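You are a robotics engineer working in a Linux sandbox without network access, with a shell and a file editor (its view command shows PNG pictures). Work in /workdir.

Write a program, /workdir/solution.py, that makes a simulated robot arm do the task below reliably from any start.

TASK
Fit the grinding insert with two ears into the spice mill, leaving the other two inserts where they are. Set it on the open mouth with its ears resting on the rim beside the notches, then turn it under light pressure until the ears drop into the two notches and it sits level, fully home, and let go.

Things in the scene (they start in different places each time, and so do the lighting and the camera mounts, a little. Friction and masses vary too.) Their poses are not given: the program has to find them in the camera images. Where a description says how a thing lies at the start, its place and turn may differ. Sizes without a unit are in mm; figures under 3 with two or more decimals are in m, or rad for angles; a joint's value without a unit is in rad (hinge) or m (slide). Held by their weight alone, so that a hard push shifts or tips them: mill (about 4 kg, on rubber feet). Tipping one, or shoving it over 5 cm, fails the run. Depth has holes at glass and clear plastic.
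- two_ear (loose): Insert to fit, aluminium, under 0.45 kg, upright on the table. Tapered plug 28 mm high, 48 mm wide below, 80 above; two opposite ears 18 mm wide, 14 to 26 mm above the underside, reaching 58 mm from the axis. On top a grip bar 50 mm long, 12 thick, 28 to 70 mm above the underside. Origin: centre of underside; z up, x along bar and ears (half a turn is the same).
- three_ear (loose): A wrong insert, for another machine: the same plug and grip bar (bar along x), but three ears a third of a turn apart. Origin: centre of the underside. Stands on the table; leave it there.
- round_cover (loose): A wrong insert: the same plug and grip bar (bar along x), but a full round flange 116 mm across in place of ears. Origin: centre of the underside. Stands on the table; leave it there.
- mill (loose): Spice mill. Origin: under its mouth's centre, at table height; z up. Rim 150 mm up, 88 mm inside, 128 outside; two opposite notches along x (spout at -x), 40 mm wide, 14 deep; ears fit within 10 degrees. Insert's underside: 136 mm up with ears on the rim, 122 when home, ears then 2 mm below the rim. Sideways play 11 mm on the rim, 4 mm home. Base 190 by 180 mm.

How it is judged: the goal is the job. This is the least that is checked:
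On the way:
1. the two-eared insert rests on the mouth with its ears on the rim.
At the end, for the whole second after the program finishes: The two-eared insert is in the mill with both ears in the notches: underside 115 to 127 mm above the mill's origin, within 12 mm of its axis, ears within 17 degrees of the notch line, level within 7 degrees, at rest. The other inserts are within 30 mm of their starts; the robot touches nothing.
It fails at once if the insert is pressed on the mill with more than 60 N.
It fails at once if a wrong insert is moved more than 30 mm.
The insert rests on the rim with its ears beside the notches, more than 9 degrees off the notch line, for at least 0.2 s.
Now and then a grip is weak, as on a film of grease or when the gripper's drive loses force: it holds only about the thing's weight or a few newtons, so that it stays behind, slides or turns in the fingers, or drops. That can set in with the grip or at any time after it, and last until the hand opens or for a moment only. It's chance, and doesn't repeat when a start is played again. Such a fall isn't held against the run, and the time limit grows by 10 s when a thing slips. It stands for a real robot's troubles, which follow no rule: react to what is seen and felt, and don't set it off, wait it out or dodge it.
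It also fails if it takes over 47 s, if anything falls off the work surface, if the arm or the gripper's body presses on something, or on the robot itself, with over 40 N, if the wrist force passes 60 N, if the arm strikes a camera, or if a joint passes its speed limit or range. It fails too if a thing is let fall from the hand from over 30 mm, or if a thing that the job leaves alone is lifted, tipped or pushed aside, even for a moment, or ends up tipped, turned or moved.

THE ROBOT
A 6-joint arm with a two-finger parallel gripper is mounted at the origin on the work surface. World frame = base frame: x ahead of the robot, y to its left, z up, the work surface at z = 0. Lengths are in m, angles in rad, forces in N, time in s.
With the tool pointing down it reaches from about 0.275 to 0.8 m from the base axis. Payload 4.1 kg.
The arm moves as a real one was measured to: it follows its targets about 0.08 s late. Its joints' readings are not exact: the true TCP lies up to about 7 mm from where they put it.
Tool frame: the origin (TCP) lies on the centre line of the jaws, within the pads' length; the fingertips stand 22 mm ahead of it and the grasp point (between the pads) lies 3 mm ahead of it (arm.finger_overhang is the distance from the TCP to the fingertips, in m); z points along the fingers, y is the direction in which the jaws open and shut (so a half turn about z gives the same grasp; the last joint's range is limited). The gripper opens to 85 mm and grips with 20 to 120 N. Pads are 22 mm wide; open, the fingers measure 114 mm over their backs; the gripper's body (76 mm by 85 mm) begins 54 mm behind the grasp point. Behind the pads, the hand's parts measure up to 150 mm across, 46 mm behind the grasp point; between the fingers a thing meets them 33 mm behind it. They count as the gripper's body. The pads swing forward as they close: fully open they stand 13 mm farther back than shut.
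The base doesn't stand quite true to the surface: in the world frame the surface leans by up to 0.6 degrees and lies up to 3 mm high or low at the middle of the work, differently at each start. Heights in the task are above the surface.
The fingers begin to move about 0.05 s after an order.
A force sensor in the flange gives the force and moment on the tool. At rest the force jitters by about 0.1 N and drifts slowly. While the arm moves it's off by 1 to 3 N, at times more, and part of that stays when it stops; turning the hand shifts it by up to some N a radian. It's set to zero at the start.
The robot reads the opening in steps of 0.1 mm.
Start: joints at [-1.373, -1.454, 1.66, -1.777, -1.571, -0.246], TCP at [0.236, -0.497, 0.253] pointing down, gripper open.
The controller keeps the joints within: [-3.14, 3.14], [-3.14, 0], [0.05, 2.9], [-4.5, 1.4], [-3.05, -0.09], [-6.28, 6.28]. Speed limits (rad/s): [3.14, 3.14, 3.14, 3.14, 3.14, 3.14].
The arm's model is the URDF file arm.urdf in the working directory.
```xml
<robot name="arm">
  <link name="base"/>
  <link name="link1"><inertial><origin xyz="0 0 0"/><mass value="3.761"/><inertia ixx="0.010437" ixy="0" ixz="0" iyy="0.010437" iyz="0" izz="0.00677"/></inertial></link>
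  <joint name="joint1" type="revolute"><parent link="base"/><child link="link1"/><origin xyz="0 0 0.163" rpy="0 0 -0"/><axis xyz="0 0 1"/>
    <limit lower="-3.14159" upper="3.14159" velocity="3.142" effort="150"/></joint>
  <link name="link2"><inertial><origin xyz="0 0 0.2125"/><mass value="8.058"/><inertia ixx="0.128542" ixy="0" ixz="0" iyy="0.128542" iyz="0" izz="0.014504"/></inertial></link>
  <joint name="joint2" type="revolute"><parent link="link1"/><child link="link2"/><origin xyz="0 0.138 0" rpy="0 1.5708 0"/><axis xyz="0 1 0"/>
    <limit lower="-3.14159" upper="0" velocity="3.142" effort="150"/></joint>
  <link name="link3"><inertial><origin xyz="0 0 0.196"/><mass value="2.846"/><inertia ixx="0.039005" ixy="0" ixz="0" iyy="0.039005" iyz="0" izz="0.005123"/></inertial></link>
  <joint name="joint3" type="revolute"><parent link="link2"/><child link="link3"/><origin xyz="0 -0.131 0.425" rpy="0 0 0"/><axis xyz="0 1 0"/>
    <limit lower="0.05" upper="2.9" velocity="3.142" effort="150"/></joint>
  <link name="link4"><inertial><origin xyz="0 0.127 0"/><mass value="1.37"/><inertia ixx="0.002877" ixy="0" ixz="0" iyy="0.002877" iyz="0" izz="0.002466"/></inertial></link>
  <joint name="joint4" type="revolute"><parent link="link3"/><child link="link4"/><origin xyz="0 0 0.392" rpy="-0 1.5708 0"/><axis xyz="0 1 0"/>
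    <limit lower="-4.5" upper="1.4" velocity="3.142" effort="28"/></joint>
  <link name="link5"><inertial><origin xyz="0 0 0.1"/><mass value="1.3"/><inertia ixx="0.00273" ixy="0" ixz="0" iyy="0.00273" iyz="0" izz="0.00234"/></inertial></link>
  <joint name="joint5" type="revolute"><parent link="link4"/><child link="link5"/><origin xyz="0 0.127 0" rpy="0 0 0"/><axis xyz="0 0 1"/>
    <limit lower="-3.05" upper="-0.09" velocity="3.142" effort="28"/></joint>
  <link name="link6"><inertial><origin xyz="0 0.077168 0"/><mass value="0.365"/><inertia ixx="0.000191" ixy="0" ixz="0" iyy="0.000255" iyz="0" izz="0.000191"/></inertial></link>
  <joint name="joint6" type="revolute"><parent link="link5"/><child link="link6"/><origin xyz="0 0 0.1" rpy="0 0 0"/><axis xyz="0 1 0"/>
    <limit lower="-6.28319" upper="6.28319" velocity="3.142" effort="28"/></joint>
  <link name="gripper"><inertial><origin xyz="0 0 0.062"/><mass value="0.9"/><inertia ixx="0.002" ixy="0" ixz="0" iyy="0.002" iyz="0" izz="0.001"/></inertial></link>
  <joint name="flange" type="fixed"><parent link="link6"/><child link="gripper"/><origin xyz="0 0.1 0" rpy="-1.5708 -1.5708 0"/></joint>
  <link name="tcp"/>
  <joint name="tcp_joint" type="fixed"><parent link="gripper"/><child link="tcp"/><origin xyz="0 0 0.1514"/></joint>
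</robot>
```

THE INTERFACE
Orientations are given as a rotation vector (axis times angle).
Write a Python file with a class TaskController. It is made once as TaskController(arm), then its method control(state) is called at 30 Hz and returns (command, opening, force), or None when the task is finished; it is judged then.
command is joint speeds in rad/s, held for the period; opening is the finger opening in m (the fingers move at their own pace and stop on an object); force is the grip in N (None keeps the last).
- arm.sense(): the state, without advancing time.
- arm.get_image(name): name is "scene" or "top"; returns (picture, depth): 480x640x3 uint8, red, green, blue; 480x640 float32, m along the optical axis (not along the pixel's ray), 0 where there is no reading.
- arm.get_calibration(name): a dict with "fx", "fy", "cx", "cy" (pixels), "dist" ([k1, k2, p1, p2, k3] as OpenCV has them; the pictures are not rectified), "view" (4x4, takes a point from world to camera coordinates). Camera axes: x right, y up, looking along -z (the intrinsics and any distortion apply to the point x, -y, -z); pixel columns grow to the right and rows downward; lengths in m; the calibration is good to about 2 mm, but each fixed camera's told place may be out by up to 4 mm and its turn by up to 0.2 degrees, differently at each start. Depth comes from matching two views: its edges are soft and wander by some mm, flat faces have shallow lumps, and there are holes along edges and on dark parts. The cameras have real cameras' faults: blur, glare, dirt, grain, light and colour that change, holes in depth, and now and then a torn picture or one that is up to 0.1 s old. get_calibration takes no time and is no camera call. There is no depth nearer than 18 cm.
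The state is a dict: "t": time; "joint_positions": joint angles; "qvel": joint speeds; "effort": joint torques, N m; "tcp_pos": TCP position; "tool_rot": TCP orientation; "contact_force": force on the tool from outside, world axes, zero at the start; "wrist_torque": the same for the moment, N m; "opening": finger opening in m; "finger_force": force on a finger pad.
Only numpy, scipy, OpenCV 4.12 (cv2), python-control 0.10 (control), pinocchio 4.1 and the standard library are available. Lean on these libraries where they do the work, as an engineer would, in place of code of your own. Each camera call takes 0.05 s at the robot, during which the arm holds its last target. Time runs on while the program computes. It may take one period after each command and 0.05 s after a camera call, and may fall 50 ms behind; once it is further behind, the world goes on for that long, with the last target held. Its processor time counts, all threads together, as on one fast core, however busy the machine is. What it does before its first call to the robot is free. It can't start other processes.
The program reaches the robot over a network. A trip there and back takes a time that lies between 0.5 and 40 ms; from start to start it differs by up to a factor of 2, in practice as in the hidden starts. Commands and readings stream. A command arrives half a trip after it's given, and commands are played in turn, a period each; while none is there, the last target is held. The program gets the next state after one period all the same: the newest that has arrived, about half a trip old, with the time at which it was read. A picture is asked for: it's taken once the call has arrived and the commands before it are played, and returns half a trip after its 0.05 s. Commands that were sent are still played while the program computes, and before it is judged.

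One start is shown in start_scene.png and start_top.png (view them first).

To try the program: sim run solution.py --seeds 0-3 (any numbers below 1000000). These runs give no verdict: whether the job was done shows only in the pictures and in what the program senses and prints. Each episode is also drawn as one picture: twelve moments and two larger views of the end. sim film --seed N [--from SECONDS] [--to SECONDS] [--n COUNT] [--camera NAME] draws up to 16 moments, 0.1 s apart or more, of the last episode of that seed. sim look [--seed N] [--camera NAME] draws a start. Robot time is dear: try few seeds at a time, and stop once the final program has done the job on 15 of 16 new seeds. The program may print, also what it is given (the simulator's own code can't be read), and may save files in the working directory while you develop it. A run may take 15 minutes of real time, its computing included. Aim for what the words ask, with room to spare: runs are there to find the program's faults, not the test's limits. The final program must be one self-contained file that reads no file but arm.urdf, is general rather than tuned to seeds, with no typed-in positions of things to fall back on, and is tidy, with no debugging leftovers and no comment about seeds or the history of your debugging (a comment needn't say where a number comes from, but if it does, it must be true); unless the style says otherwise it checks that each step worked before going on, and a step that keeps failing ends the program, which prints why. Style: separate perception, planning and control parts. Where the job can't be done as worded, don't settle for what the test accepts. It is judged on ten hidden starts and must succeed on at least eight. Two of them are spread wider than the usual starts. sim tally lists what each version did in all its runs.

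```bash
cd /workdir; ls -la; sim --help; nproc; python3 --version
```

View /workdir/start_scene.png

View /workdir/start_top.png

```text
total 660
drwxr-xr-x  3 agent agent   4096 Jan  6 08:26 .
drwxr-xr-x 23 root  root    4096 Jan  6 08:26 ..
-rw-r--r--  1 agent agent   2853 Jan  1  1970 arm.urdf
drwxr-xr-x  2 agent agent   4096 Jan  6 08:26 pics
-rw-r--r--  1 agent agent 395108 Jan  1  1970 start_scene.png
-rw-r--r--  1 agent agent 259358 Jan  1  1970 start_top.png
usage: sim [-h] {run,look,film,tally} ...

positional arguments:
  {run,look,film,tally}

options:
  -h, --help            show this help message and exit
4
Python 3.13.15
```

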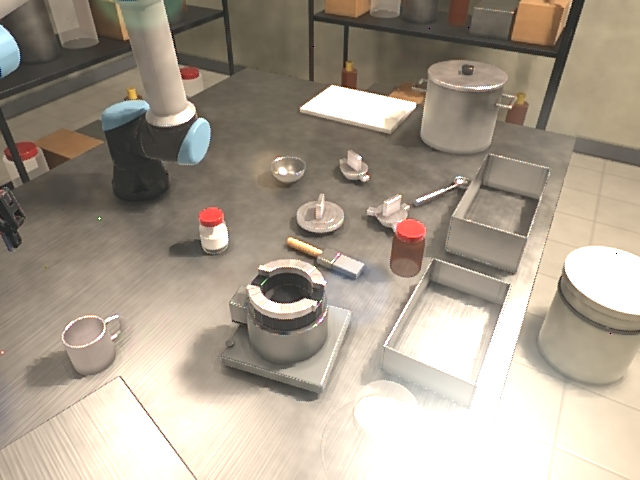

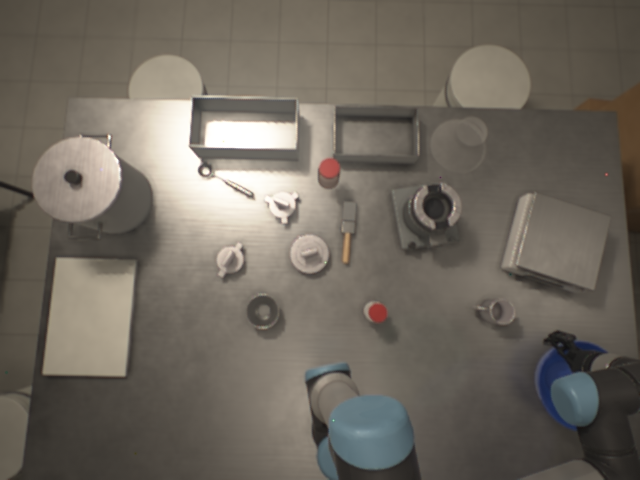

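```bash
cd /workdir; for c in run look film tally; do sim $c --help; done; ls pics; python3 -c "import matplotlib; print('mpl')"; python3 -c "import cv2, pinocchio, scipy; print('ok')"; sim tally
```

```text
usage: sim run [-h] [--seeds SEEDS] [--film] program

positional arguments:
  program

options:
  -h, --help     show this help message and exit
  --seeds SEEDS
  --film
usage: sim look [-h] [--seed SEED] [--camera CAMERA]

options:
  -h, --help       show this help message and exit
  --seed SEED
  --camera CAMERA
usage: sim film [-h] [--seed SEED] [--from START] [--to STOP] [--n N]
                [--camera CAMERA]

options:
  -h, --help       show this help message and exit
  --seed SEED
  --from START
  --to STOP
  --n N
  --camera CAMERA
usage: sim tally [-h] [program]

positional arguments:
  program

options:
  -h, --help  show this help message and exit
mpl
ok
no runs yet
```

```bash
cd /workdir; mkdir -p data; cat > cap.py <<'E'
import numpy as np, pickle, time, os
class TaskController:
    def __init__(s, arm):
        s.arm=arm
    def control(s, st):
        a=s.arm
        d={'st':st,'cal':{n:a.get_calibration(n) for n in('top','scene')},'im':{'top':[],'scene':[]}}
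        for i in range(4):
            for n in('top','scene'):
                d['im'][n].append(a.get_image(n))
                print(n,a.sense()['t'])
        fn='data/c_%d.pkl'%time.time_ns()
        pickle.dump(d,open(fn,'wb')); print(fn, [x for x in dir(a) if x[0]!='_'], a.finger_overhang)
        print(st); print(d['cal'])
        return None
E
time sim run cap.py --seeds 0-5; ls data pics
```

```text
seed 0: ran (1.76 s)
  peaks (forces smoothed over 0.04 s; joint_speed as a share of its limit): {'wrist_N': 0.02, 'joint_speed': 0.0}
  printed:
    top 0.0583
    scene 0.1167
    top 0.175
    scene 0.2333
    top 0.2833
    scene 0.3417
    top 0.4
    scene 0.4583
    data/c_1799224008667416784.pkl ['IKError', 'finger_overhang', 'get_calibration', 'get_image', 'sense'] 0.022
    {'t': 0.0, 'joint_positions': array([-1.373112, -1.453512,  1.660032, -1.777296, -1.5708  , -0.246144]), 'qvel': array([ 1.37515171e-03, -1.04095893e-03, -3.37235799e-03, -1.39130297e-03,
           -2.99828081e-03, -1.65699481e-06]), 'effort': array([-8.28379787e-02, -2.79509937e+01, -2.26757161e+01, -2.55247580e+00,
           -7.44856498e-03,  1.37002648e-02]), 'tcp_pos': array([ 0.23614804, -0.49669094,  0.25329665]), 'tool_rot': array([-2.65588999e+00,  1.67802747e+00,  2.62012241e-05]), 'contact_force': array([0., 0., 0.]), 'wrist_torque': array([-4.29707201e-05, -6.04611760e-04,  3.65735941e-04]), 'finger_force': 0.0, 'opening': 0.08536500000000001}
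    {'top': {'fx': 380.1, 'fy': 380.1, 'cx': 319.6, 'cy': 242.3, 'dist': array([0., 0., 0., 0., 0.]), 'view': array([[-0.00590385, -0.99997645, -0.00349838,  0.05564058],
           [ 0.99034177, -0.00633152,  0.13850305, -0.5238292 ],
           [-0.13852194, -0.00264689,  0.99035583, -1.10620073],
           [ 0.        ,  0.        ,  0.        ,  1.        ]])}, 'scene': {'fx': 492.14, 'fy': 492.14, 'cx': 316.42, 'cy': 217.2, 'dist': array([0., 0., 0., 0., 0.]), 'view': array([[ 0.87317891,  0.48738873,  0.00328874, -0.48101765],
           [-0.29581236,  0.52457439,  0.79832121,  0.09151652],
           [ 0.38736757, -0.69805009,  0.60222291, -1.34917668],
           [ 0.        ,  0.        ,  0.        ,  1.        ]])}}
seed 1: ran (1.75 s)
  peaks (forces smoothed over 0.04 s; joint_speed as a share of its limit): {'wrist_N': 0.01, 'joint_speed': 0.0}
  printed:
    top 0.0583
    scene 0.1083
    top 0.1667
    scene 0.225
    top 0.275
    scene 0.3333
    top 0.3917
    scene 0.45
    data/c_1799224008179762323.pkl ['IKError', 'finger_overhang', 'get_calibration', 'get_image', 'sense'] 0.022
    {'t': 0.0, 'joint_positions': array([-1.3731  , -1.453488,  1.660008, -1.777308, -1.5708  , -0.246096]), 'qvel': array([-0.00019422,  0.00085786, -0.00256105, -0.00056292,  0.00408439,
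            0.00266987]), 'effort': array([  0.25462043, -28.16380534, -22.63224318,  -2.5401547 ,
             0.04528828,   0.03196143]), 'tcp_pos': array([ 0.23615658, -0.496701  ,  0.25329666]), 'tool_rot': array([-2.65586713e+00,  1.67807992e+00,  1.31996586e-05]), 'contact_force': array([0., 0., 0.]), 'wrist_torque': array([0.00700779, 0.00467159, 0.00264061]), 'finger_force': 0.0, 'opening': 0.08536500000000001}
    {'top': {'fx': 380.1, 'fy': 380.1, 'cx': 319.6, 'cy': 242.3, 'dist': array([0., 0., 0., 0., 0.]), 'view': array([[-0.02006639, -0.99979727, -0.00166342,  0.07556556],
           [ 0.99006092, -0.02010257,  0.13919505, -0.52113544],
           [-0.13920027,  0.00114625,  0.99026359, -1.12781445],
           [ 0.        ,  0.        ,  0.        ,  1.        ]])}, 'scene': {'fx': 492.14, 'fy': 492.14, 'cx': 316.42, 'cy': 217.2, 'dist': array([0., 0., 0., 0., 0.]), 'view': array([[ 8.77103395e-01,  4.80301133e-01, -6.76305467e-04,
            -4.85561520e-01],
           [-2.74675471e-01,  5.02753568e-01,  8.19629328e-01,
             8.07450737e-02],
           [ 3.94008910e-01, -7.18713902e-01,  5.72893801e-01,
            -1.34330757e+00],
           [ 0.00000000e+00,  0.00000000e+00,  0.00000000e+00,
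             1.00000000e+00]])}}
seed 2: ran (1.75 s)
  peaks (forces smoothed over 0.04 s; joint_speed as a share of its limit): {'wrist_N': 0.04, 'joint_speed': 0.0}
  printed:
    top 0.0583
    scene 0.1083
    top 0.1667
    scene 0.225
    top 0.275
    scene 0.3333
    top 0.3917
    scene 0.45
    data/c_1799224008130723376.pkl ['IKError', 'finger_overhang', 'get_calibration', 'get_image', 'sense'] 0.022
    {'t': 0.0, 'joint_positions': array([-1.373076, -1.453488,  1.66002 , -1.777296, -1.570812, -0.246072]), 'qvel': array([-0.00117158, -0.00121855,  0.00253677,  0.00087848,  0.00201637,
           -0.00244843]), 'effort': array([-1.59393203e-01, -2.79885028e+01, -2.26824819e+01, -2.55461317e+00,
           -7.88417654e-03, -2.46470645e-02]), 'tcp_pos': array([ 0.23616417, -0.49668906,  0.25328965]), 'tool_rot': array([-2.65585944e+00,  1.67807506e+00,  5.28516551e-05]), 'contact_force': array([0., 0., 0.]), 'wrist_torque': array([-0.00010758,  0.00101808,  0.00076773]), 'finger_force': 0.0, 'opening': 0.08536500000000001}
    {'top': {'fx': 380.1, 'fy': 380.1, 'cx': 319.6, 'cy': 242.3, 'dist': array([0., 0., 0., 0., 0.]), 'view': array([[ 0.01477001, -0.99967953,  0.02055908,  0.04557142],
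           [ 0.98949469,  0.01757065,  0.14349749, -0.52662055],
           [-0.14381274,  0.01822364,  0.98943711, -1.12787592],
           [ 0.        ,  0.        ,  0.        ,  1.        ]])}, 'scene': {'fx': 492.14, 'fy': 492.14, 'cx': 316.42, 'cy': 217.2, 'dist': array([0., 0., 0., 0., 0.]), 'view': array([[ 0.87332391,  0.48686814, -0.01627143, -0.48526711],
           [-0.28187258,  0.53228961,  0.79825787,  0.09970562],
           [ 0.39730743, -0.69255121,  0.60209602, -1.3499573 ],
           [ 0.        ,  0.        ,  0.        ,  1.        ]])}}
seed 3: ran (1.77 s)
  peaks (forces smoothed over 0.04 s; joint_speed as a share of its limit): {'wrist_N': 0.02, 'joint_speed': 0.0}
  printed:
    top 0.0583
    scene 0.1167
    top 0.175
    scene 0.2333
    top 0.2917
    scene 0.35
    top 0.4083
    scene 0.4667
    data/c_1799224008269655498.pkl ['IKError', 'finger_overhang', 'get_calibration', 'get_image', 'sense'] 0.022
    {'t': 0.0, 'joint_positions': array([-1.373088, -1.453488,  1.659996, -1.777296, -1.570776, -0.246096]), 'qvel': array([-0.00159169,  0.00167857,  0.00073974,  0.0018251 , -0.00017002,
           -0.0017438 ]), 'effort': array([-2.99523326e-01, -2.82567667e+01, -2.26556768e+01, -2.50676179e+00,
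           -3.36603384e-03, -4.89297927e-03]), 'tcp_pos': array([ 0.23616865, -0.49669793,  0.25330126]), 'tool_rot': array([-2.65586321e+00,  1.67805514e+00, -1.40945794e-05]), 'contact_force': array([0., 0., 0.]), 'wrist_torque': array([-0.00551685,  0.00086409,  0.00420563]), 'finger_force': 0.0, 'opening': 0.08536500000000001}
    {'top': {'fx': 380.1, 'fy': 380.1, 'cx': 319.6, 'cy': 242.3, 'dist': array([0., 0., 0., 0., 0.]), 'view': array([[ 0.02331174, -0.99966454, -0.01128571,  0.06823924],
           [ 0.99217898,  0.02174955,  0.12291388, -0.50642561],
           [-0.12262719, -0.01406278,  0.99235317, -1.13451284],
           [ 0.        ,  0.        ,  0.        ,  1.        ]])}, 'scene': {'fx': 492.14, 'fy': 492.14, 'cx': 316.42, 'cy': 217.2, 'dist': array([0., 0., 0., 0., 0.]), 'view': array([[ 0.8705549 ,  0.49203954,  0.00559123, -0.48172012],
           [-0.30161999,  0.52460303,  0.79612627,  0.1144173 ],
           [ 0.38879242, -0.69475805,  0.6051047 , -1.35539925],
           [ 0.        ,  0.        ,  0.        ,  1.        ]])}}
seed 4: ran (1.76 s)
  peaks (forces smoothed over 0.04 s; joint_speed as a share of its limit): {'wrist_N': 0.02, 'joint_speed': 0.0}
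  printed:
    top 0.0583
    scene 0.1167
    top 0.1667
    scene 0.225
    top 0.2833
    scene 0.3417
    top 0.4
    scene 0.4583
    data/c_1799224014683041836.pkl ['IKError', 'finger_overhang', 'get_calibration', 'get_image', 'sense'] 0.022
    {'t': 0.0, 'joint_positions': array([-1.373088, -1.453488,  1.660008, -1.777284, -1.570788, -0.246096]), 'qvel': array([-0.00042407,  0.00074711, -0.00067696, -0.0018705 , -0.00109619,
            0.00081304]), 'effort': array([ 2.09259046e-01, -2.82861913e+01, -2.26486131e+01, -2.52944808e+00,
           -2.33093335e-02, -1.87284379e-02]), 'tcp_pos': array([ 0.23616432, -0.49669166,  0.25329426]), 'tool_rot': array([-2.65585551e+00,  1.67805028e+00,  2.55568982e-05]), 'contact_force': array([0., 0., 0.]), 'wrist_torque': array([ 0.00097865, -0.00183039,  0.00856534]), 'finger_force': 0.0, 'opening': 0.08536500000000001}
    {'top': {'fx': 380.1, 'fy': 380.1, 'cx': 319.6, 'cy': 242.3, 'dist': array([0., 0., 0., 0., 0.]), 'view': array([[ 0.01315931, -0.99984141, -0.0119993 ,  0.06464434],
           [ 0.98950955,  0.01129485,  0.1440253 , -0.52749057],
           [-0.14386693, -0.0137687 ,  0.98950125, -1.13164659],
           [ 0.        ,  0.        ,  0.        ,  1.        ]])}, 'scene': {'fx': 492.14, 'fy': 492.14, 'cx': 316.42, 'cy': 217.2, 'dist': array([0., 0., 0., 0., 0.]), 'view': array([[ 0.86425849,  0.50280036, -0.01578193, -0.47437904],
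           [-0.28404055,  0.51364692,  0.80962202,  0.06690968],
           [ 0.41518458, -0.69523999,  0.5867394 , -1.35167431],
           [ 0.        ,  0.        ,  0.        ,  1.        ]])}}
seed 5: ran (1.75 s)
  peaks (forces smoothed over 0.04 s; joint_speed as a share of its limit): {'wrist_N': 0.02, 'joint_speed': 0.0}
  printed:
    top 0.0583
    scene 0.1167
    top 0.1667
    scene 0.225
    top 0.2833
    scene 0.3417
    top 0.4
    scene 0.45
    data/c_1799224014776832160.pkl ['IKError', 'finger_overhang', 'get_calibration', 'get_image', 'sense'] 0.022
    {'t': 0.0, 'joint_positions': array([-1.373088, -1.453512,  1.660008, -1.77732 , -1.570788, -0.24612 ]), 'qvel': array([ 7.10212705e-04,  3.29070138e-03, -1.33337210e-03, -3.06307299e-03,
            1.09788644e-03, -9.94571750e-05]), 'effort': array([-1.50316358e-01, -2.79988025e+01, -2.27358641e+01, -2.52853076e+00,
           -4.50767538e-02,  1.58845013e-02]), 'tcp_pos': array([ 0.23616567, -0.49669841,  0.25331066]), 'tool_rot': array([ 2.65588821e+00, -1.67802634e+00,  3.94539579e-05]), 'contact_force': array([0., 0., 0.]), 'wrist_torque': array([-0.00824321, -0.00289923, -0.00070326]), 'finger_force': 0.0, 'opening': 0.08536500000000001}
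    {'top': {'fx': 380.1, 'fy': 380.1, 'cx': 319.6, 'cy': 242.3, 'dist': array([0., 0., 0., 0., 0.]), 'view': array([[-0.01477423, -0.99985608,  0.00833915,  0.06355274],
           [ 0.99092483, -0.01352686,  0.1337348 , -0.51323487],
           [-0.13360275,  0.0102393 ,  0.99098207, -1.12087274],
           [ 0.        ,  0.        ,  0.        ,  1.        ]])}, 'scene': {'fx': 492.14, 'fy': 492.14, 'cx': 316.42, 'cy': 217.2, 'dist': array([0., 0., 0., 0., 0.]), 'view': array([[ 0.87488455,  0.48388404,  0.02081476, -0.49507449],
           [-0.29843838,  0.50474556,  0.81004102,  0.0956173 ],
           [ 0.38145976, -0.7149043 ,  0.58600366, -1.34594221],
           [ 0.        ,  0.        ,  0.        ,  1.        ]])}}
6 run
data:
c_1799224008130723376.pkl
c_1799224008179762323.pkl
c_1799224008269655498.pkl
c_1799224008667416784.pkl
c_1799224014683041836.pkl
c_1799224014776832160.pkl

pics:

real	0m15.232s
user	0m0.023s
sys	0m0.000s
```

```bash
cd /workdir; cat > v.py <<'E'
import pickle,glob,numpy as np,cv2
import matplotlib; matplotlib.use('Agg'); import matplotlib.pyplot as plt
def cloud(d,c):
    v,u=np.mgrid[:480,:640]
    p=np.stack([(u-c['cx'])/c['fx']*d,-(v-c['cy'])/c['fy']*d,-d],-1)
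    T=np.linalg.inv(c['view']); P=p@T[:3,:3].T+T[:3,3]; P[d==0]=np.nan; return P
if __name__=='__main__':
  fs=sorted(glob.glob('data/c_*'))
  for n in('top','scene'):
    fig,ax=plt.subplots(6,2,figsize=(16,26)) 
    for i,f in enumerate(fs):
        d=pickle.load(open(f,'rb')); im,dp=d['im'][n][0]; P=cloud(dp,d['cal'][n])
        s=np.s_[130:370,140:560] if n=='top' else np.s_[130:400,130:560]
        ax[i,0].imshow(im[s]); ax[i,1].imshow(P[s][...,2],vmin=-.01,vmax=.16,cmap='turbo')
    plt.tight_layout(); plt.savefig(f'v_{n}.png',dpi=75)
E
python3 v.py
```

View /workdir/v_top.png

View /workdir/v_scene.png

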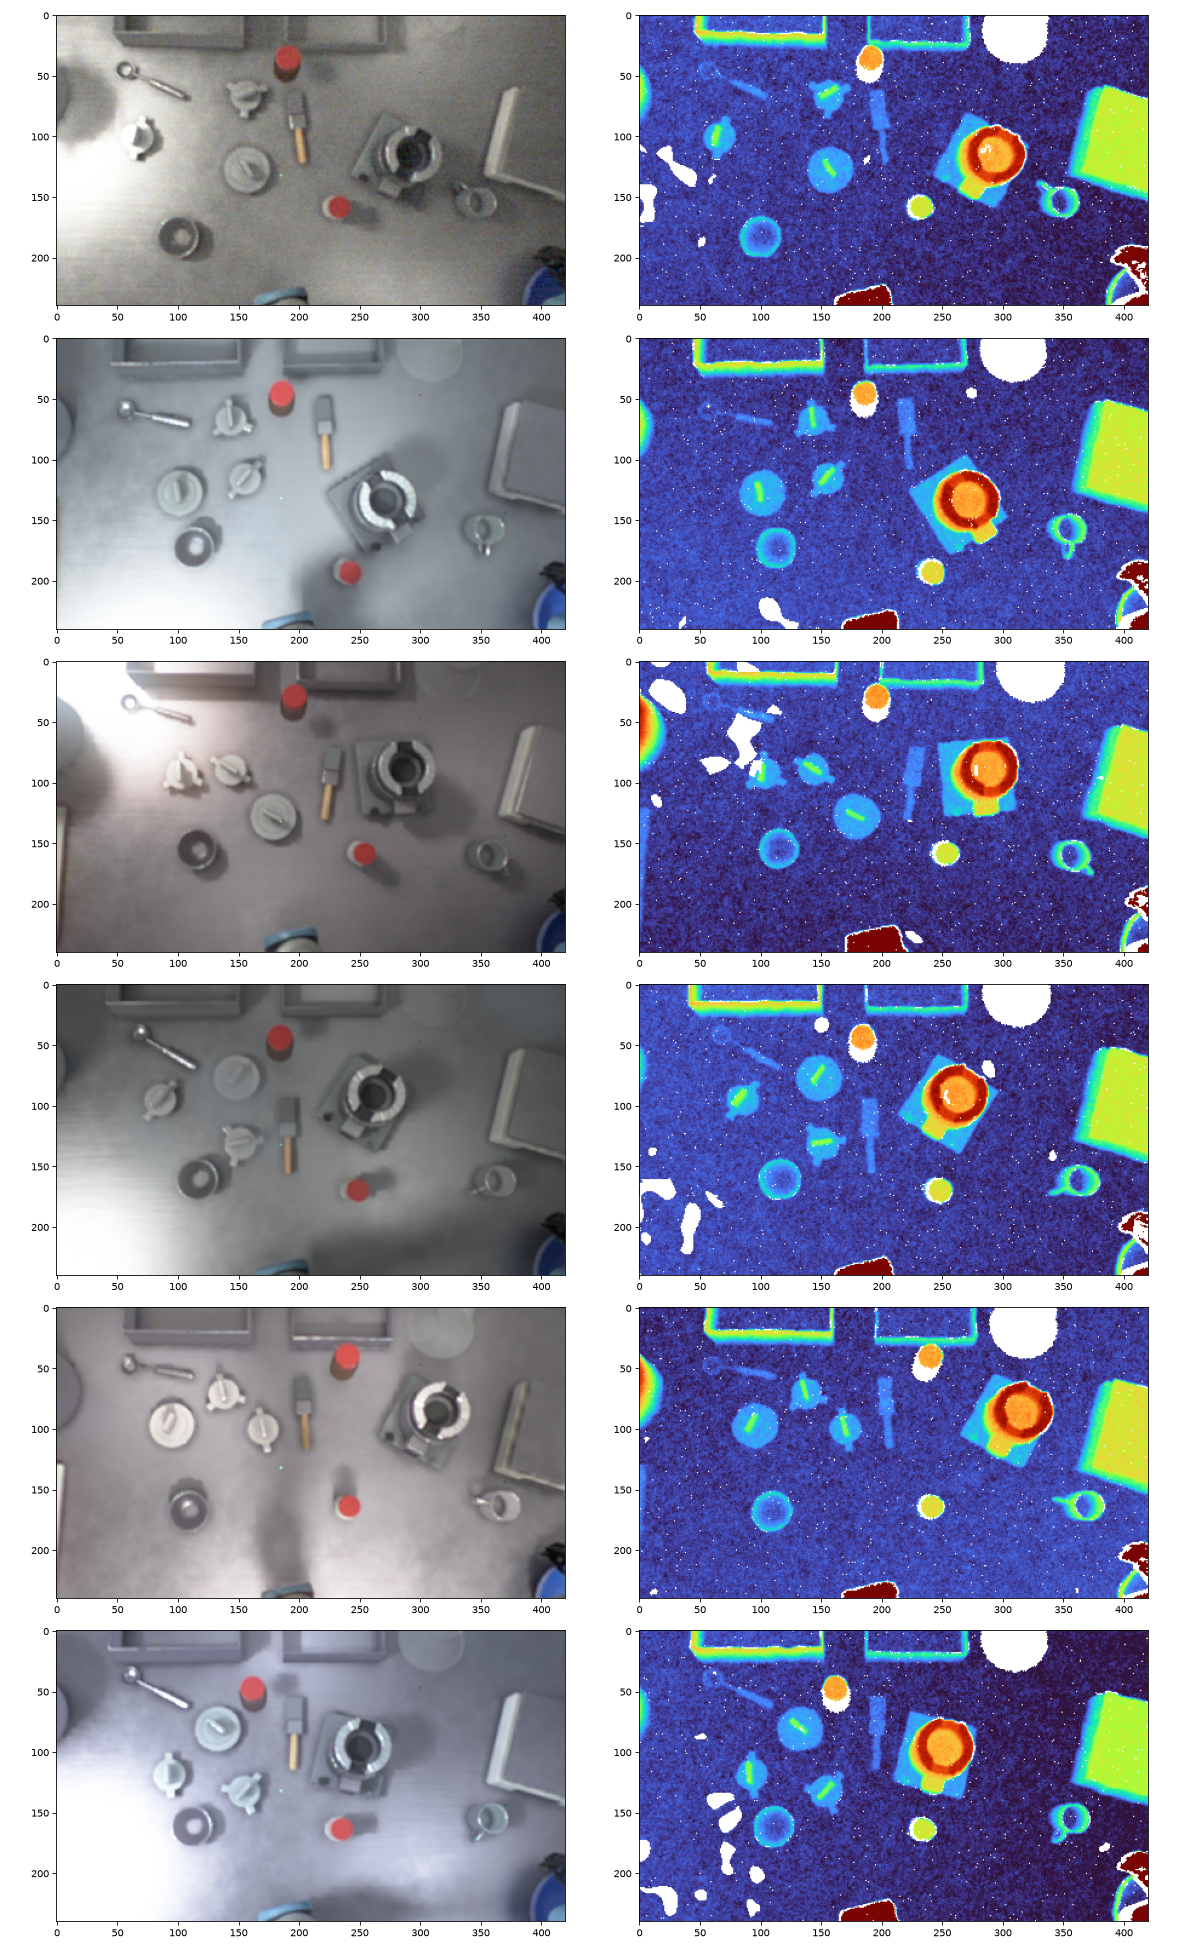

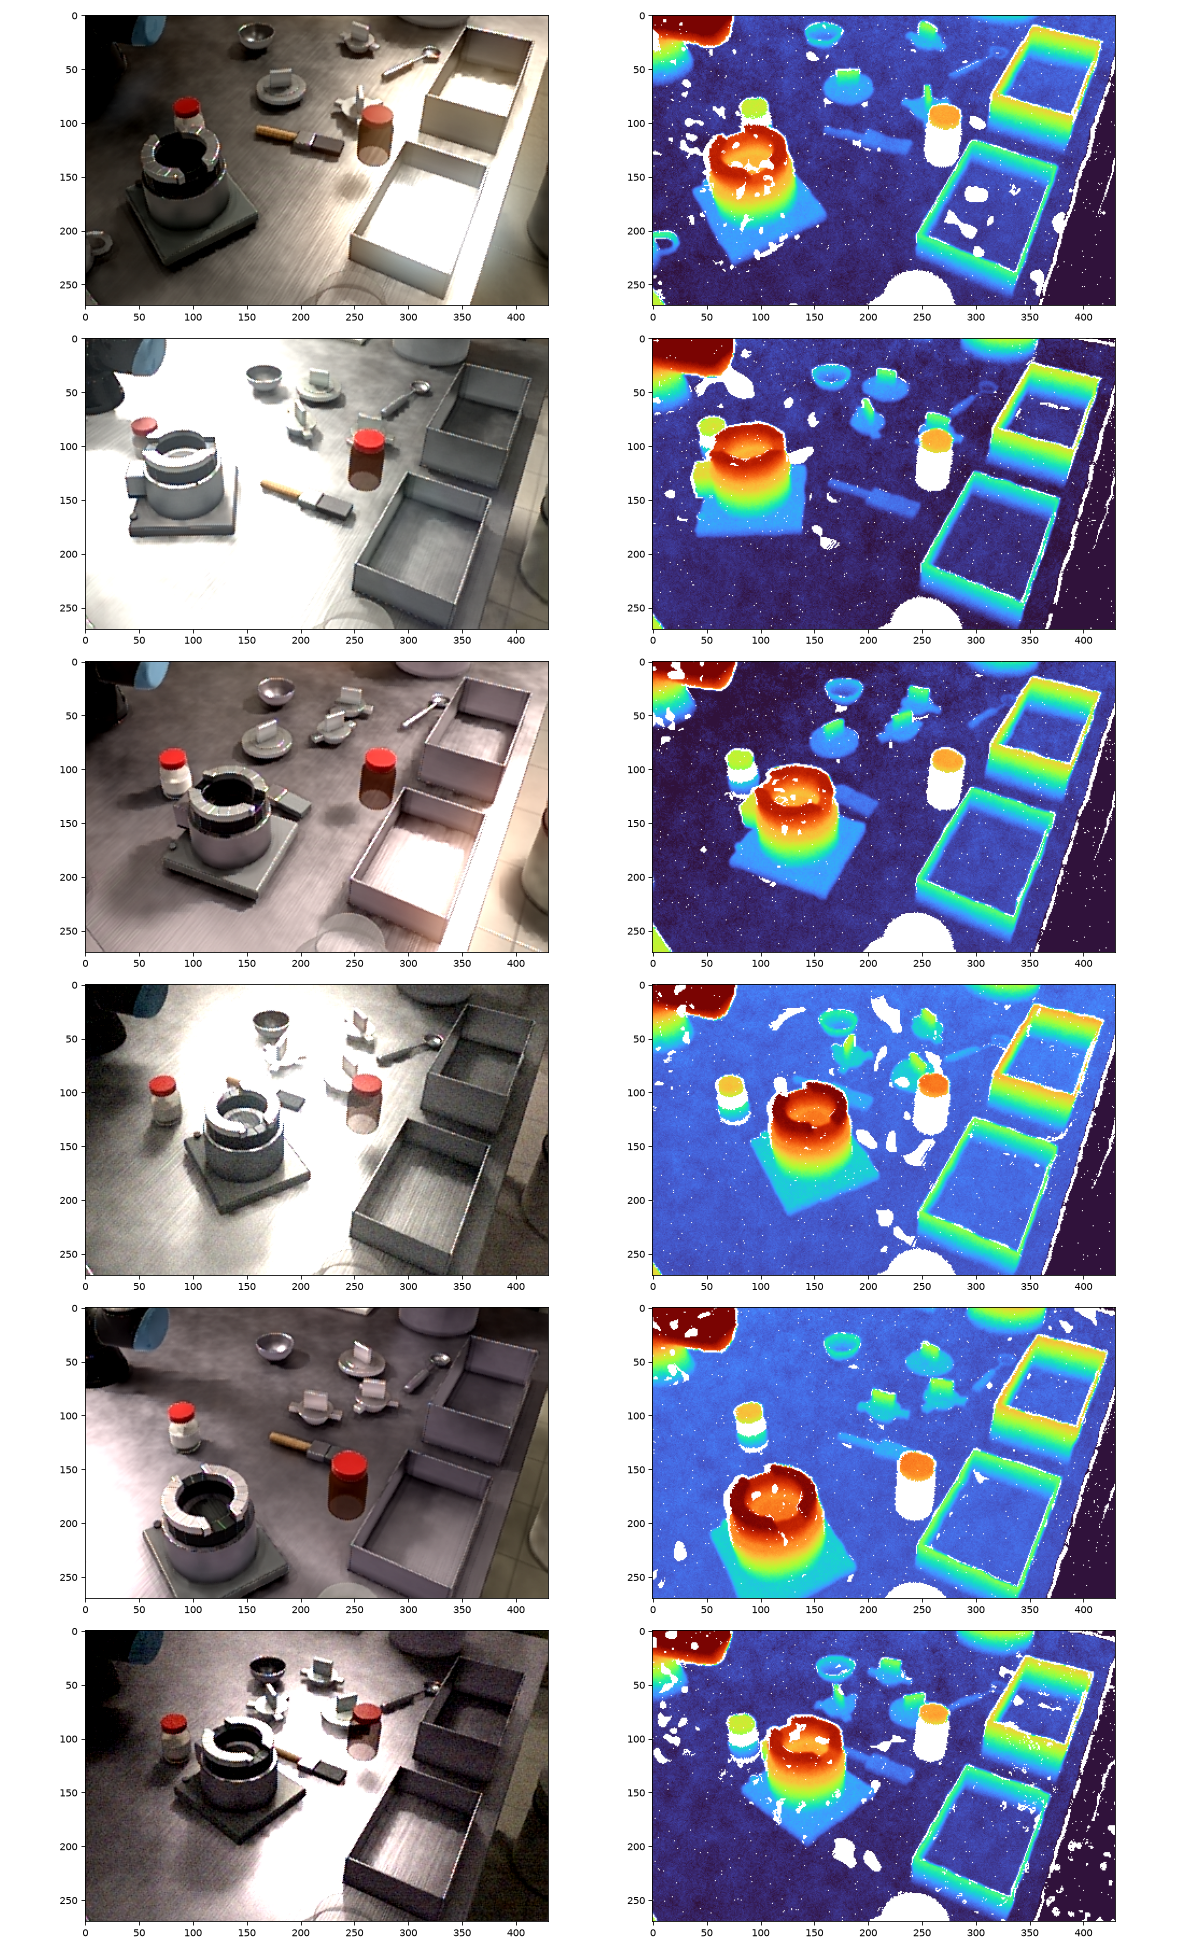

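```bash
cd /workdir; cat > v2.py <<'E'
from v import *
import warnings; warnings.simplefilter('ignore')
fs=sorted(glob.glob('data/c_*'))
fig,ax=plt.subplots(6,2,figsize=(22,36))
for i,f in enumerate(fs):
  d=pickle.load(open(f,'rb'))
  for j,n in enumerate(('top','scene')):
    D=np.array([x[1] for x in d['im'][n]]); print('holes',(D==0).mean((1,2)).round(3),(D==0).all(0).mean().round(3)); D[D==0]=np.nan
    dp=np.nan_to_num(np.nanmedian(D,0)); P=cloud(dp,d['cal'][n]).reshape(-1,3)
    sd=np.nanstd(D,0,ddof=1).ravel()
    m=(P[:,0]>.2)&(P[:,0]<.8)&(abs(P[:,1])<.55); P=P[m]
    k=abs(P[:,2])<.03
    for t in(.01,.006,.005):
        A=np.c_[P[:,:2]-[.5,0],np.ones(len(P))]; c=np.linalg.lstsq(A[k],P[k,2],rcond=None)[0]; r=P[:,2]-A@c; k=abs(r)<t
    print(i,n,c.round(4),r[k].std(),np.nanmedian(sd[m]))
    o=np.argsort(r)
    ax[i,j].scatter(-P[o,1],P[o,0],c=r[o],s=9,marker='s',vmin=-.01,vmax=.16,cmap='turbo',lw=0); ax[i,j].set_aspect(1); ax[i,j].set_xlim(-.5,.5);ax[i,j].set_ylim(.25,.8)
plt.tight_layout(); plt.savefig('v.png',dpi=70)
E
python3 v2.py
```

View /workdir/v.png

```text
holes [0.061 0.056 0.058 0.058] 0.031
0 top [ 0.0039  0.0068 -0.0014] 0.0019108287336509593 0.0028210718
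holes [0.138 0.134 0.132 0.133] 0.075
0 scene [ 0.0018  0.0112 -0.0014] 0.001266847055400531 0.0019147198
holes [0.058 0.057 0.057 0.06 ] 0.031
1 top [-0.0093  0.0033  0.0005] 0.0019048439251216599 0.0028384319
holes [0.123 0.121 0.12  0.121] 0.077
1 scene [-0.008   0.0011 -0.0039] 0.0012409207836289952 0.0018610884
holes [0.062 0.056 0.057 0.056] 0.032
2 top [ 0.0102  0.0007 -0.0005] 0.001925147821521935 0.002811269
holes [0.116 0.115 0.116 0.116] 0.076
2 scene [ 0.0111  0.002  -0.0047] 0.0012638627310519257 0.0019309086
holes [0.061 0.063 0.068 0.066] 0.032
3 top [-0.0003  0.0068  0.0006] 0.0018866894291673674 0.002717281
holes [0.127 0.146 0.134 0.134] 0.074
3 scene [-0.004   0.0082  0.0101] 0.0012753329065359937 0.0018822214
holes [0.055 0.053 0.052 0.052] 0.031
4 top [-0.0068 -0.0024  0.0009] 0.0018973672353761219 0.0028279163
holes [0.125 0.132 0.134 0.129] 0.075
4 scene [-0.0076 -0.0003  0.0094] 0.0012784861750765027 0.0018984333
holes [0.058 0.062 0.065 0.064] 0.032
5 top [-0.0006  0.0092 -0.003 ] 0.0018917146985712287 0.002789522
holes [0.151 0.136 0.147 0.145] 0.074
5 scene [-0.002   0.0082 -0.0018] 0.0013086300714104505 0.0018915075
```

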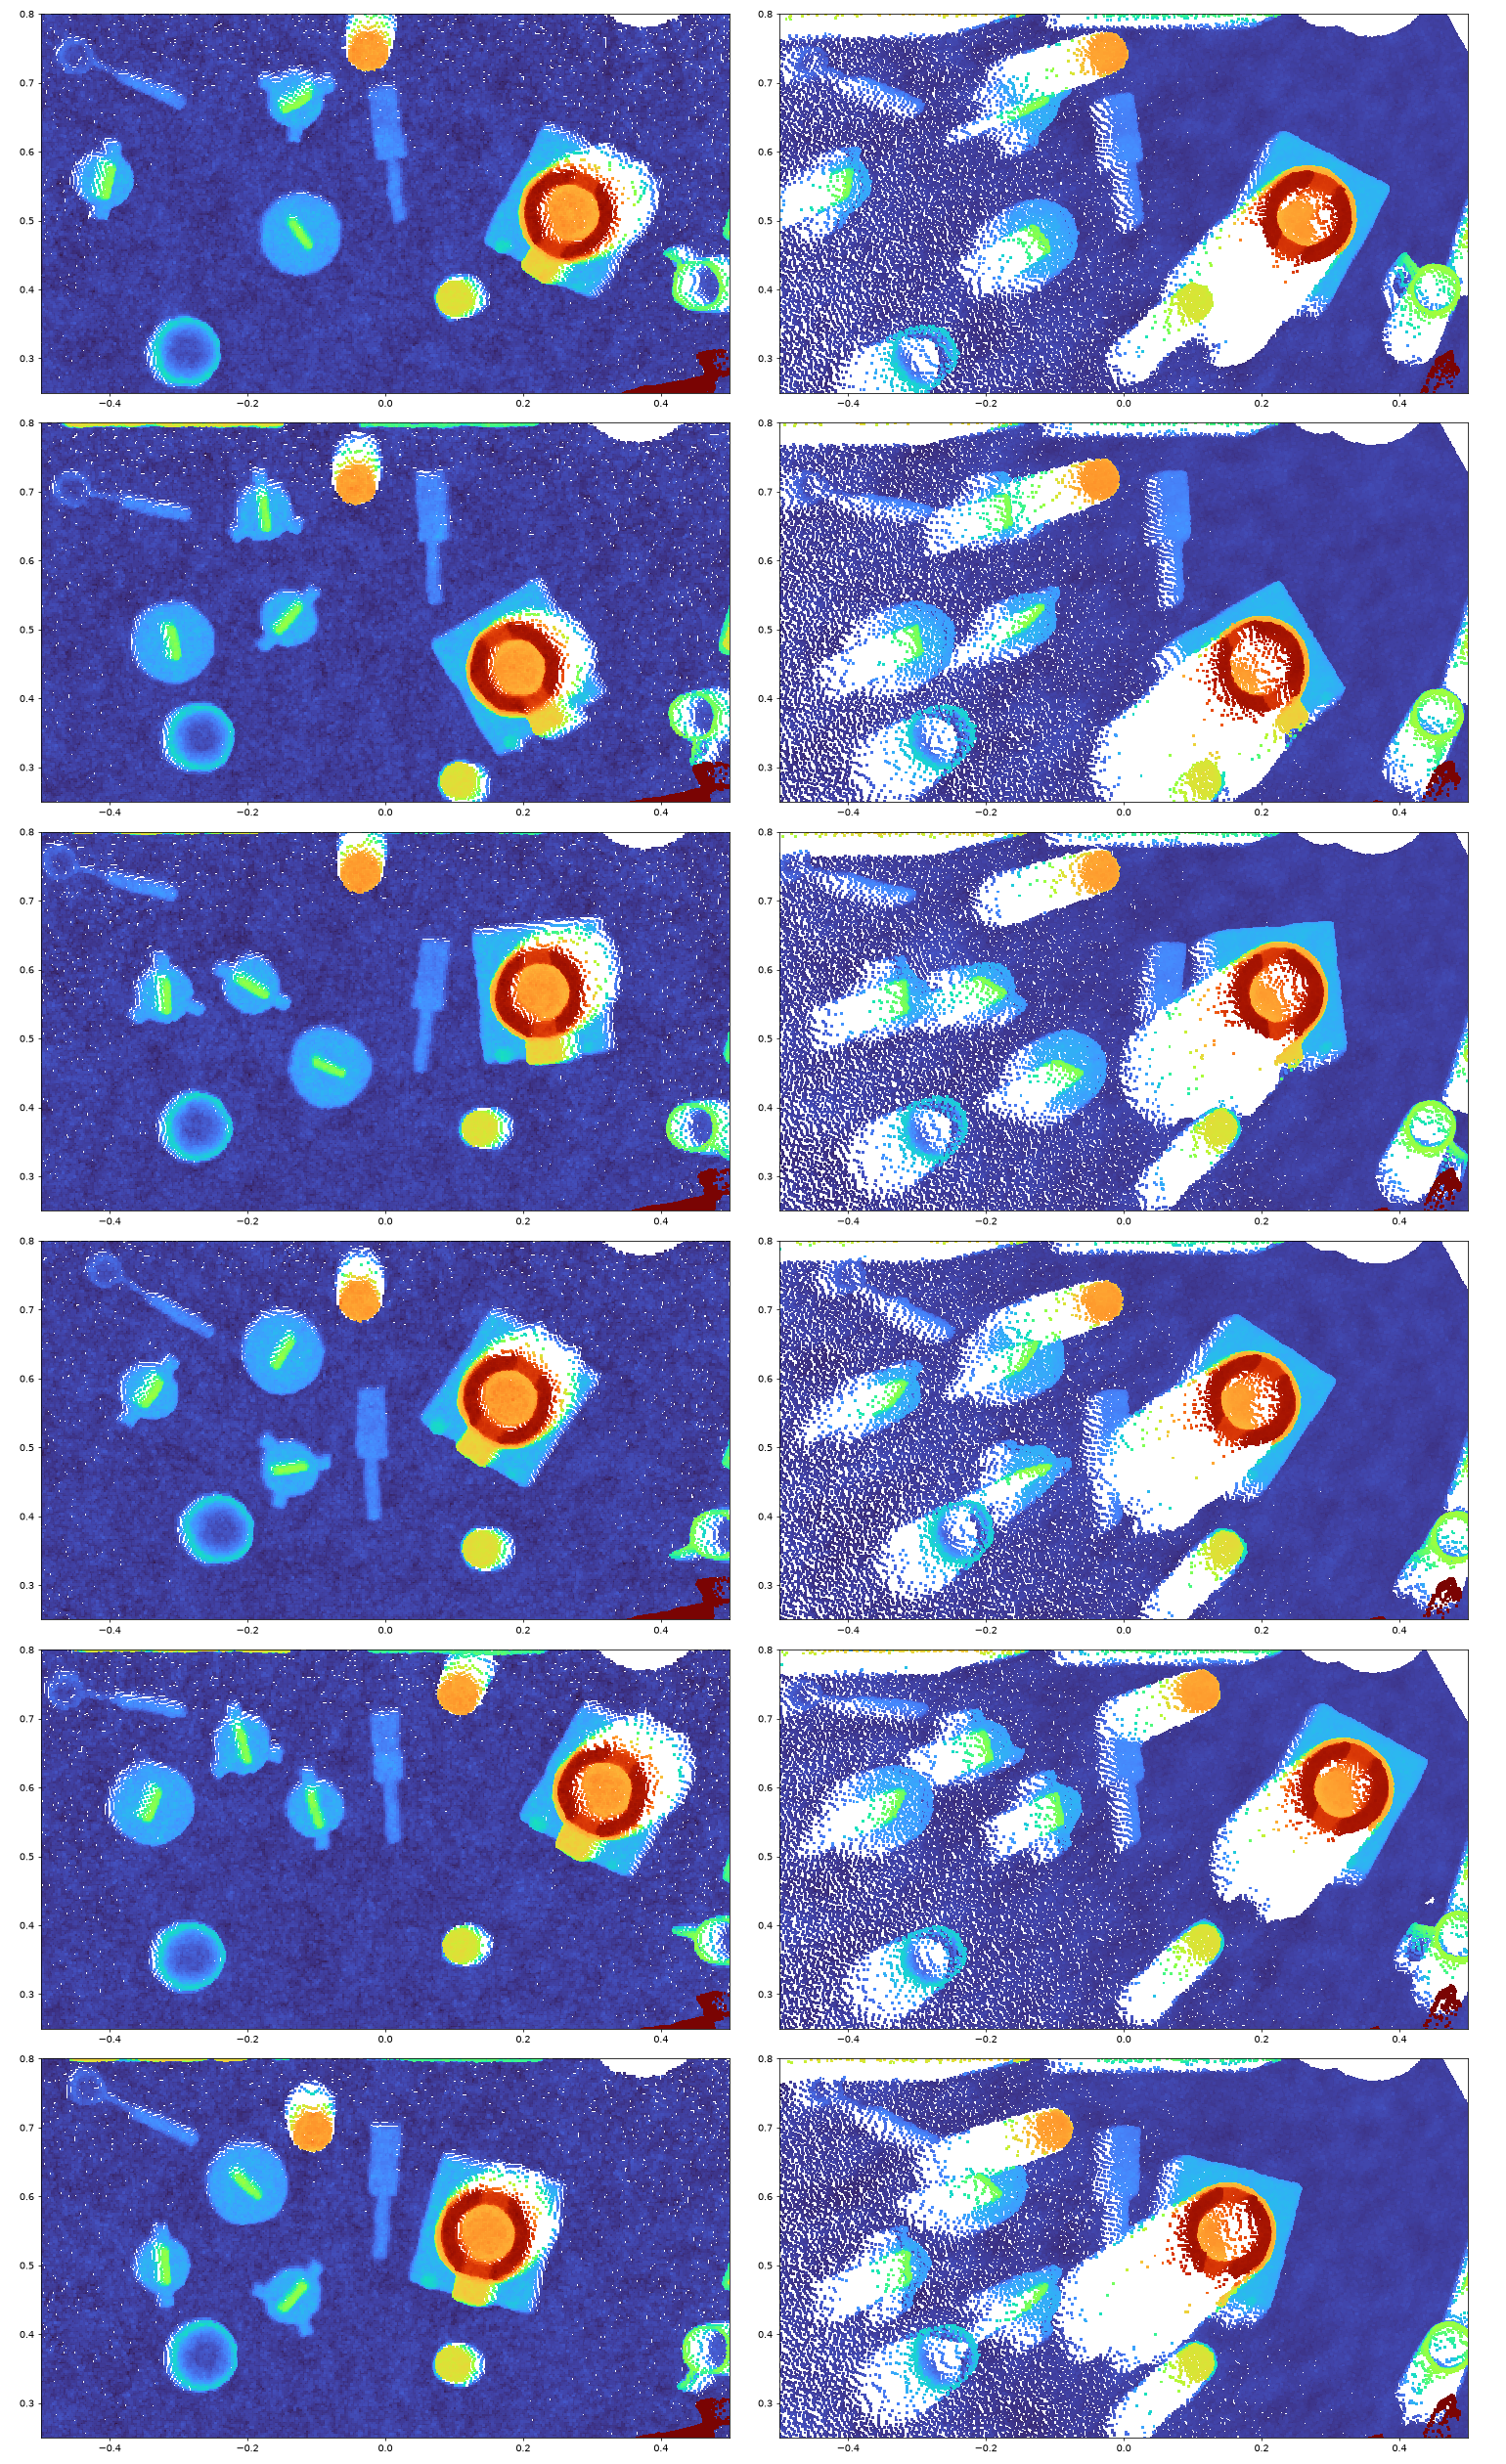

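```bash
cd /workdir; cat > v3.py <<'E'
from v import *
import warnings; warnings.simplefilter('ignore')
from scipy.optimize import least_squares
fs=sorted(glob.glob('data/c_*'))
fig,ax=plt.subplots(2,2,figsize=(20,18))
for i,f in enumerate(fs):
  d=pickle.load(open(f,'rb'))
  for j,n in enumerate(('top','scene')):
    D=np.array([x[1] for x in d['im'][n]]); D[D==0]=np.nan
    dp=np.nan_to_num(np.nanmedian(D,0)); P=cloud(dp,d['cal'][n]).reshape(-1,3)
    g=cv2.morphologyEx(dp,cv2.MORPH_GRADIENT,np.ones((3,3))).ravel()
    m=(P[:,0]>.3)&(P[:,0]<.75)&(abs(P[:,1])<.42)&(g<.016); P=P[m]
    k=abs(P[:,2])<.03
    for t in(.01,.006,.005):
        A=np.c_[P[:,:2]-[.5,0],np.ones(len(P))]; c=np.linalg.lstsq(A[k],P[k,2],rcond=None)[0]; r=P[:,2]-A@c; k=abs(r)<t
    P[:,2]=r
    R=P[(r>.144)&(r<.16)&(P[:,0]>.35),:2]
    c=least_squares(lambda c:np.linalg.norm(R-c,axis=1)-.054,np.median(R,0),loss='cauchy',f_scale=.01).x
    Q=P[:,:2]-c; rr=np.hypot(*Q.T)
    if j==0:
        s=Q[(rr>.08)&(rr<.11)&(r>.09)&(r<.11)].mean(0); yaw=np.arctan2(-s[1],-s[0])
    print(n,c,yaw)
    Q=Q@np.array([[np.cos(yaw),-np.sin(yaw)],[np.sin(yaw),np.cos(yaw)]]); k=rr<.16
    ax[0,j].scatter(*Q[k].T,c=r[k],s=4,cmap='turbo',vmin=0,vmax=.16); ax[1,j].plot(rr[k],r[k],'.',ms=1)
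for a in ax.ravel(): a.set_aspect(1); a.grid()
plt.tight_layout(); plt.savefig('v.png',dpi=70)
E
python3 v3.py
```

View /workdir/v.png

```text
top [ 0.50924549 -0.26489687] -0.5051791320205252
scene [ 0.5081596  -0.26888358] -0.5051791320205252
top [ 0.44391606 -0.18826251] 0.5306598270881645
scene [ 0.44962078 -0.20127044] 0.5306598270881645
top [ 0.56503199 -0.22287826] 0.08075467580050127
scene [ 0.5674145  -0.22811512] 0.08075467580050127
top [ 0.5684085  -0.17724125] -0.5844179405811273
scene [ 0.5700949  -0.18758703] -0.5844179405811273
top [ 0.59302736 -0.31421472] -0.5068009433202567
scene [ 0.60151811 -0.32200064] -0.5068009433202567
top [ 0.5434194  -0.14481491] -0.26686372553947074
scene [ 0.54931548 -0.15386452] -0.26686372553947074
```

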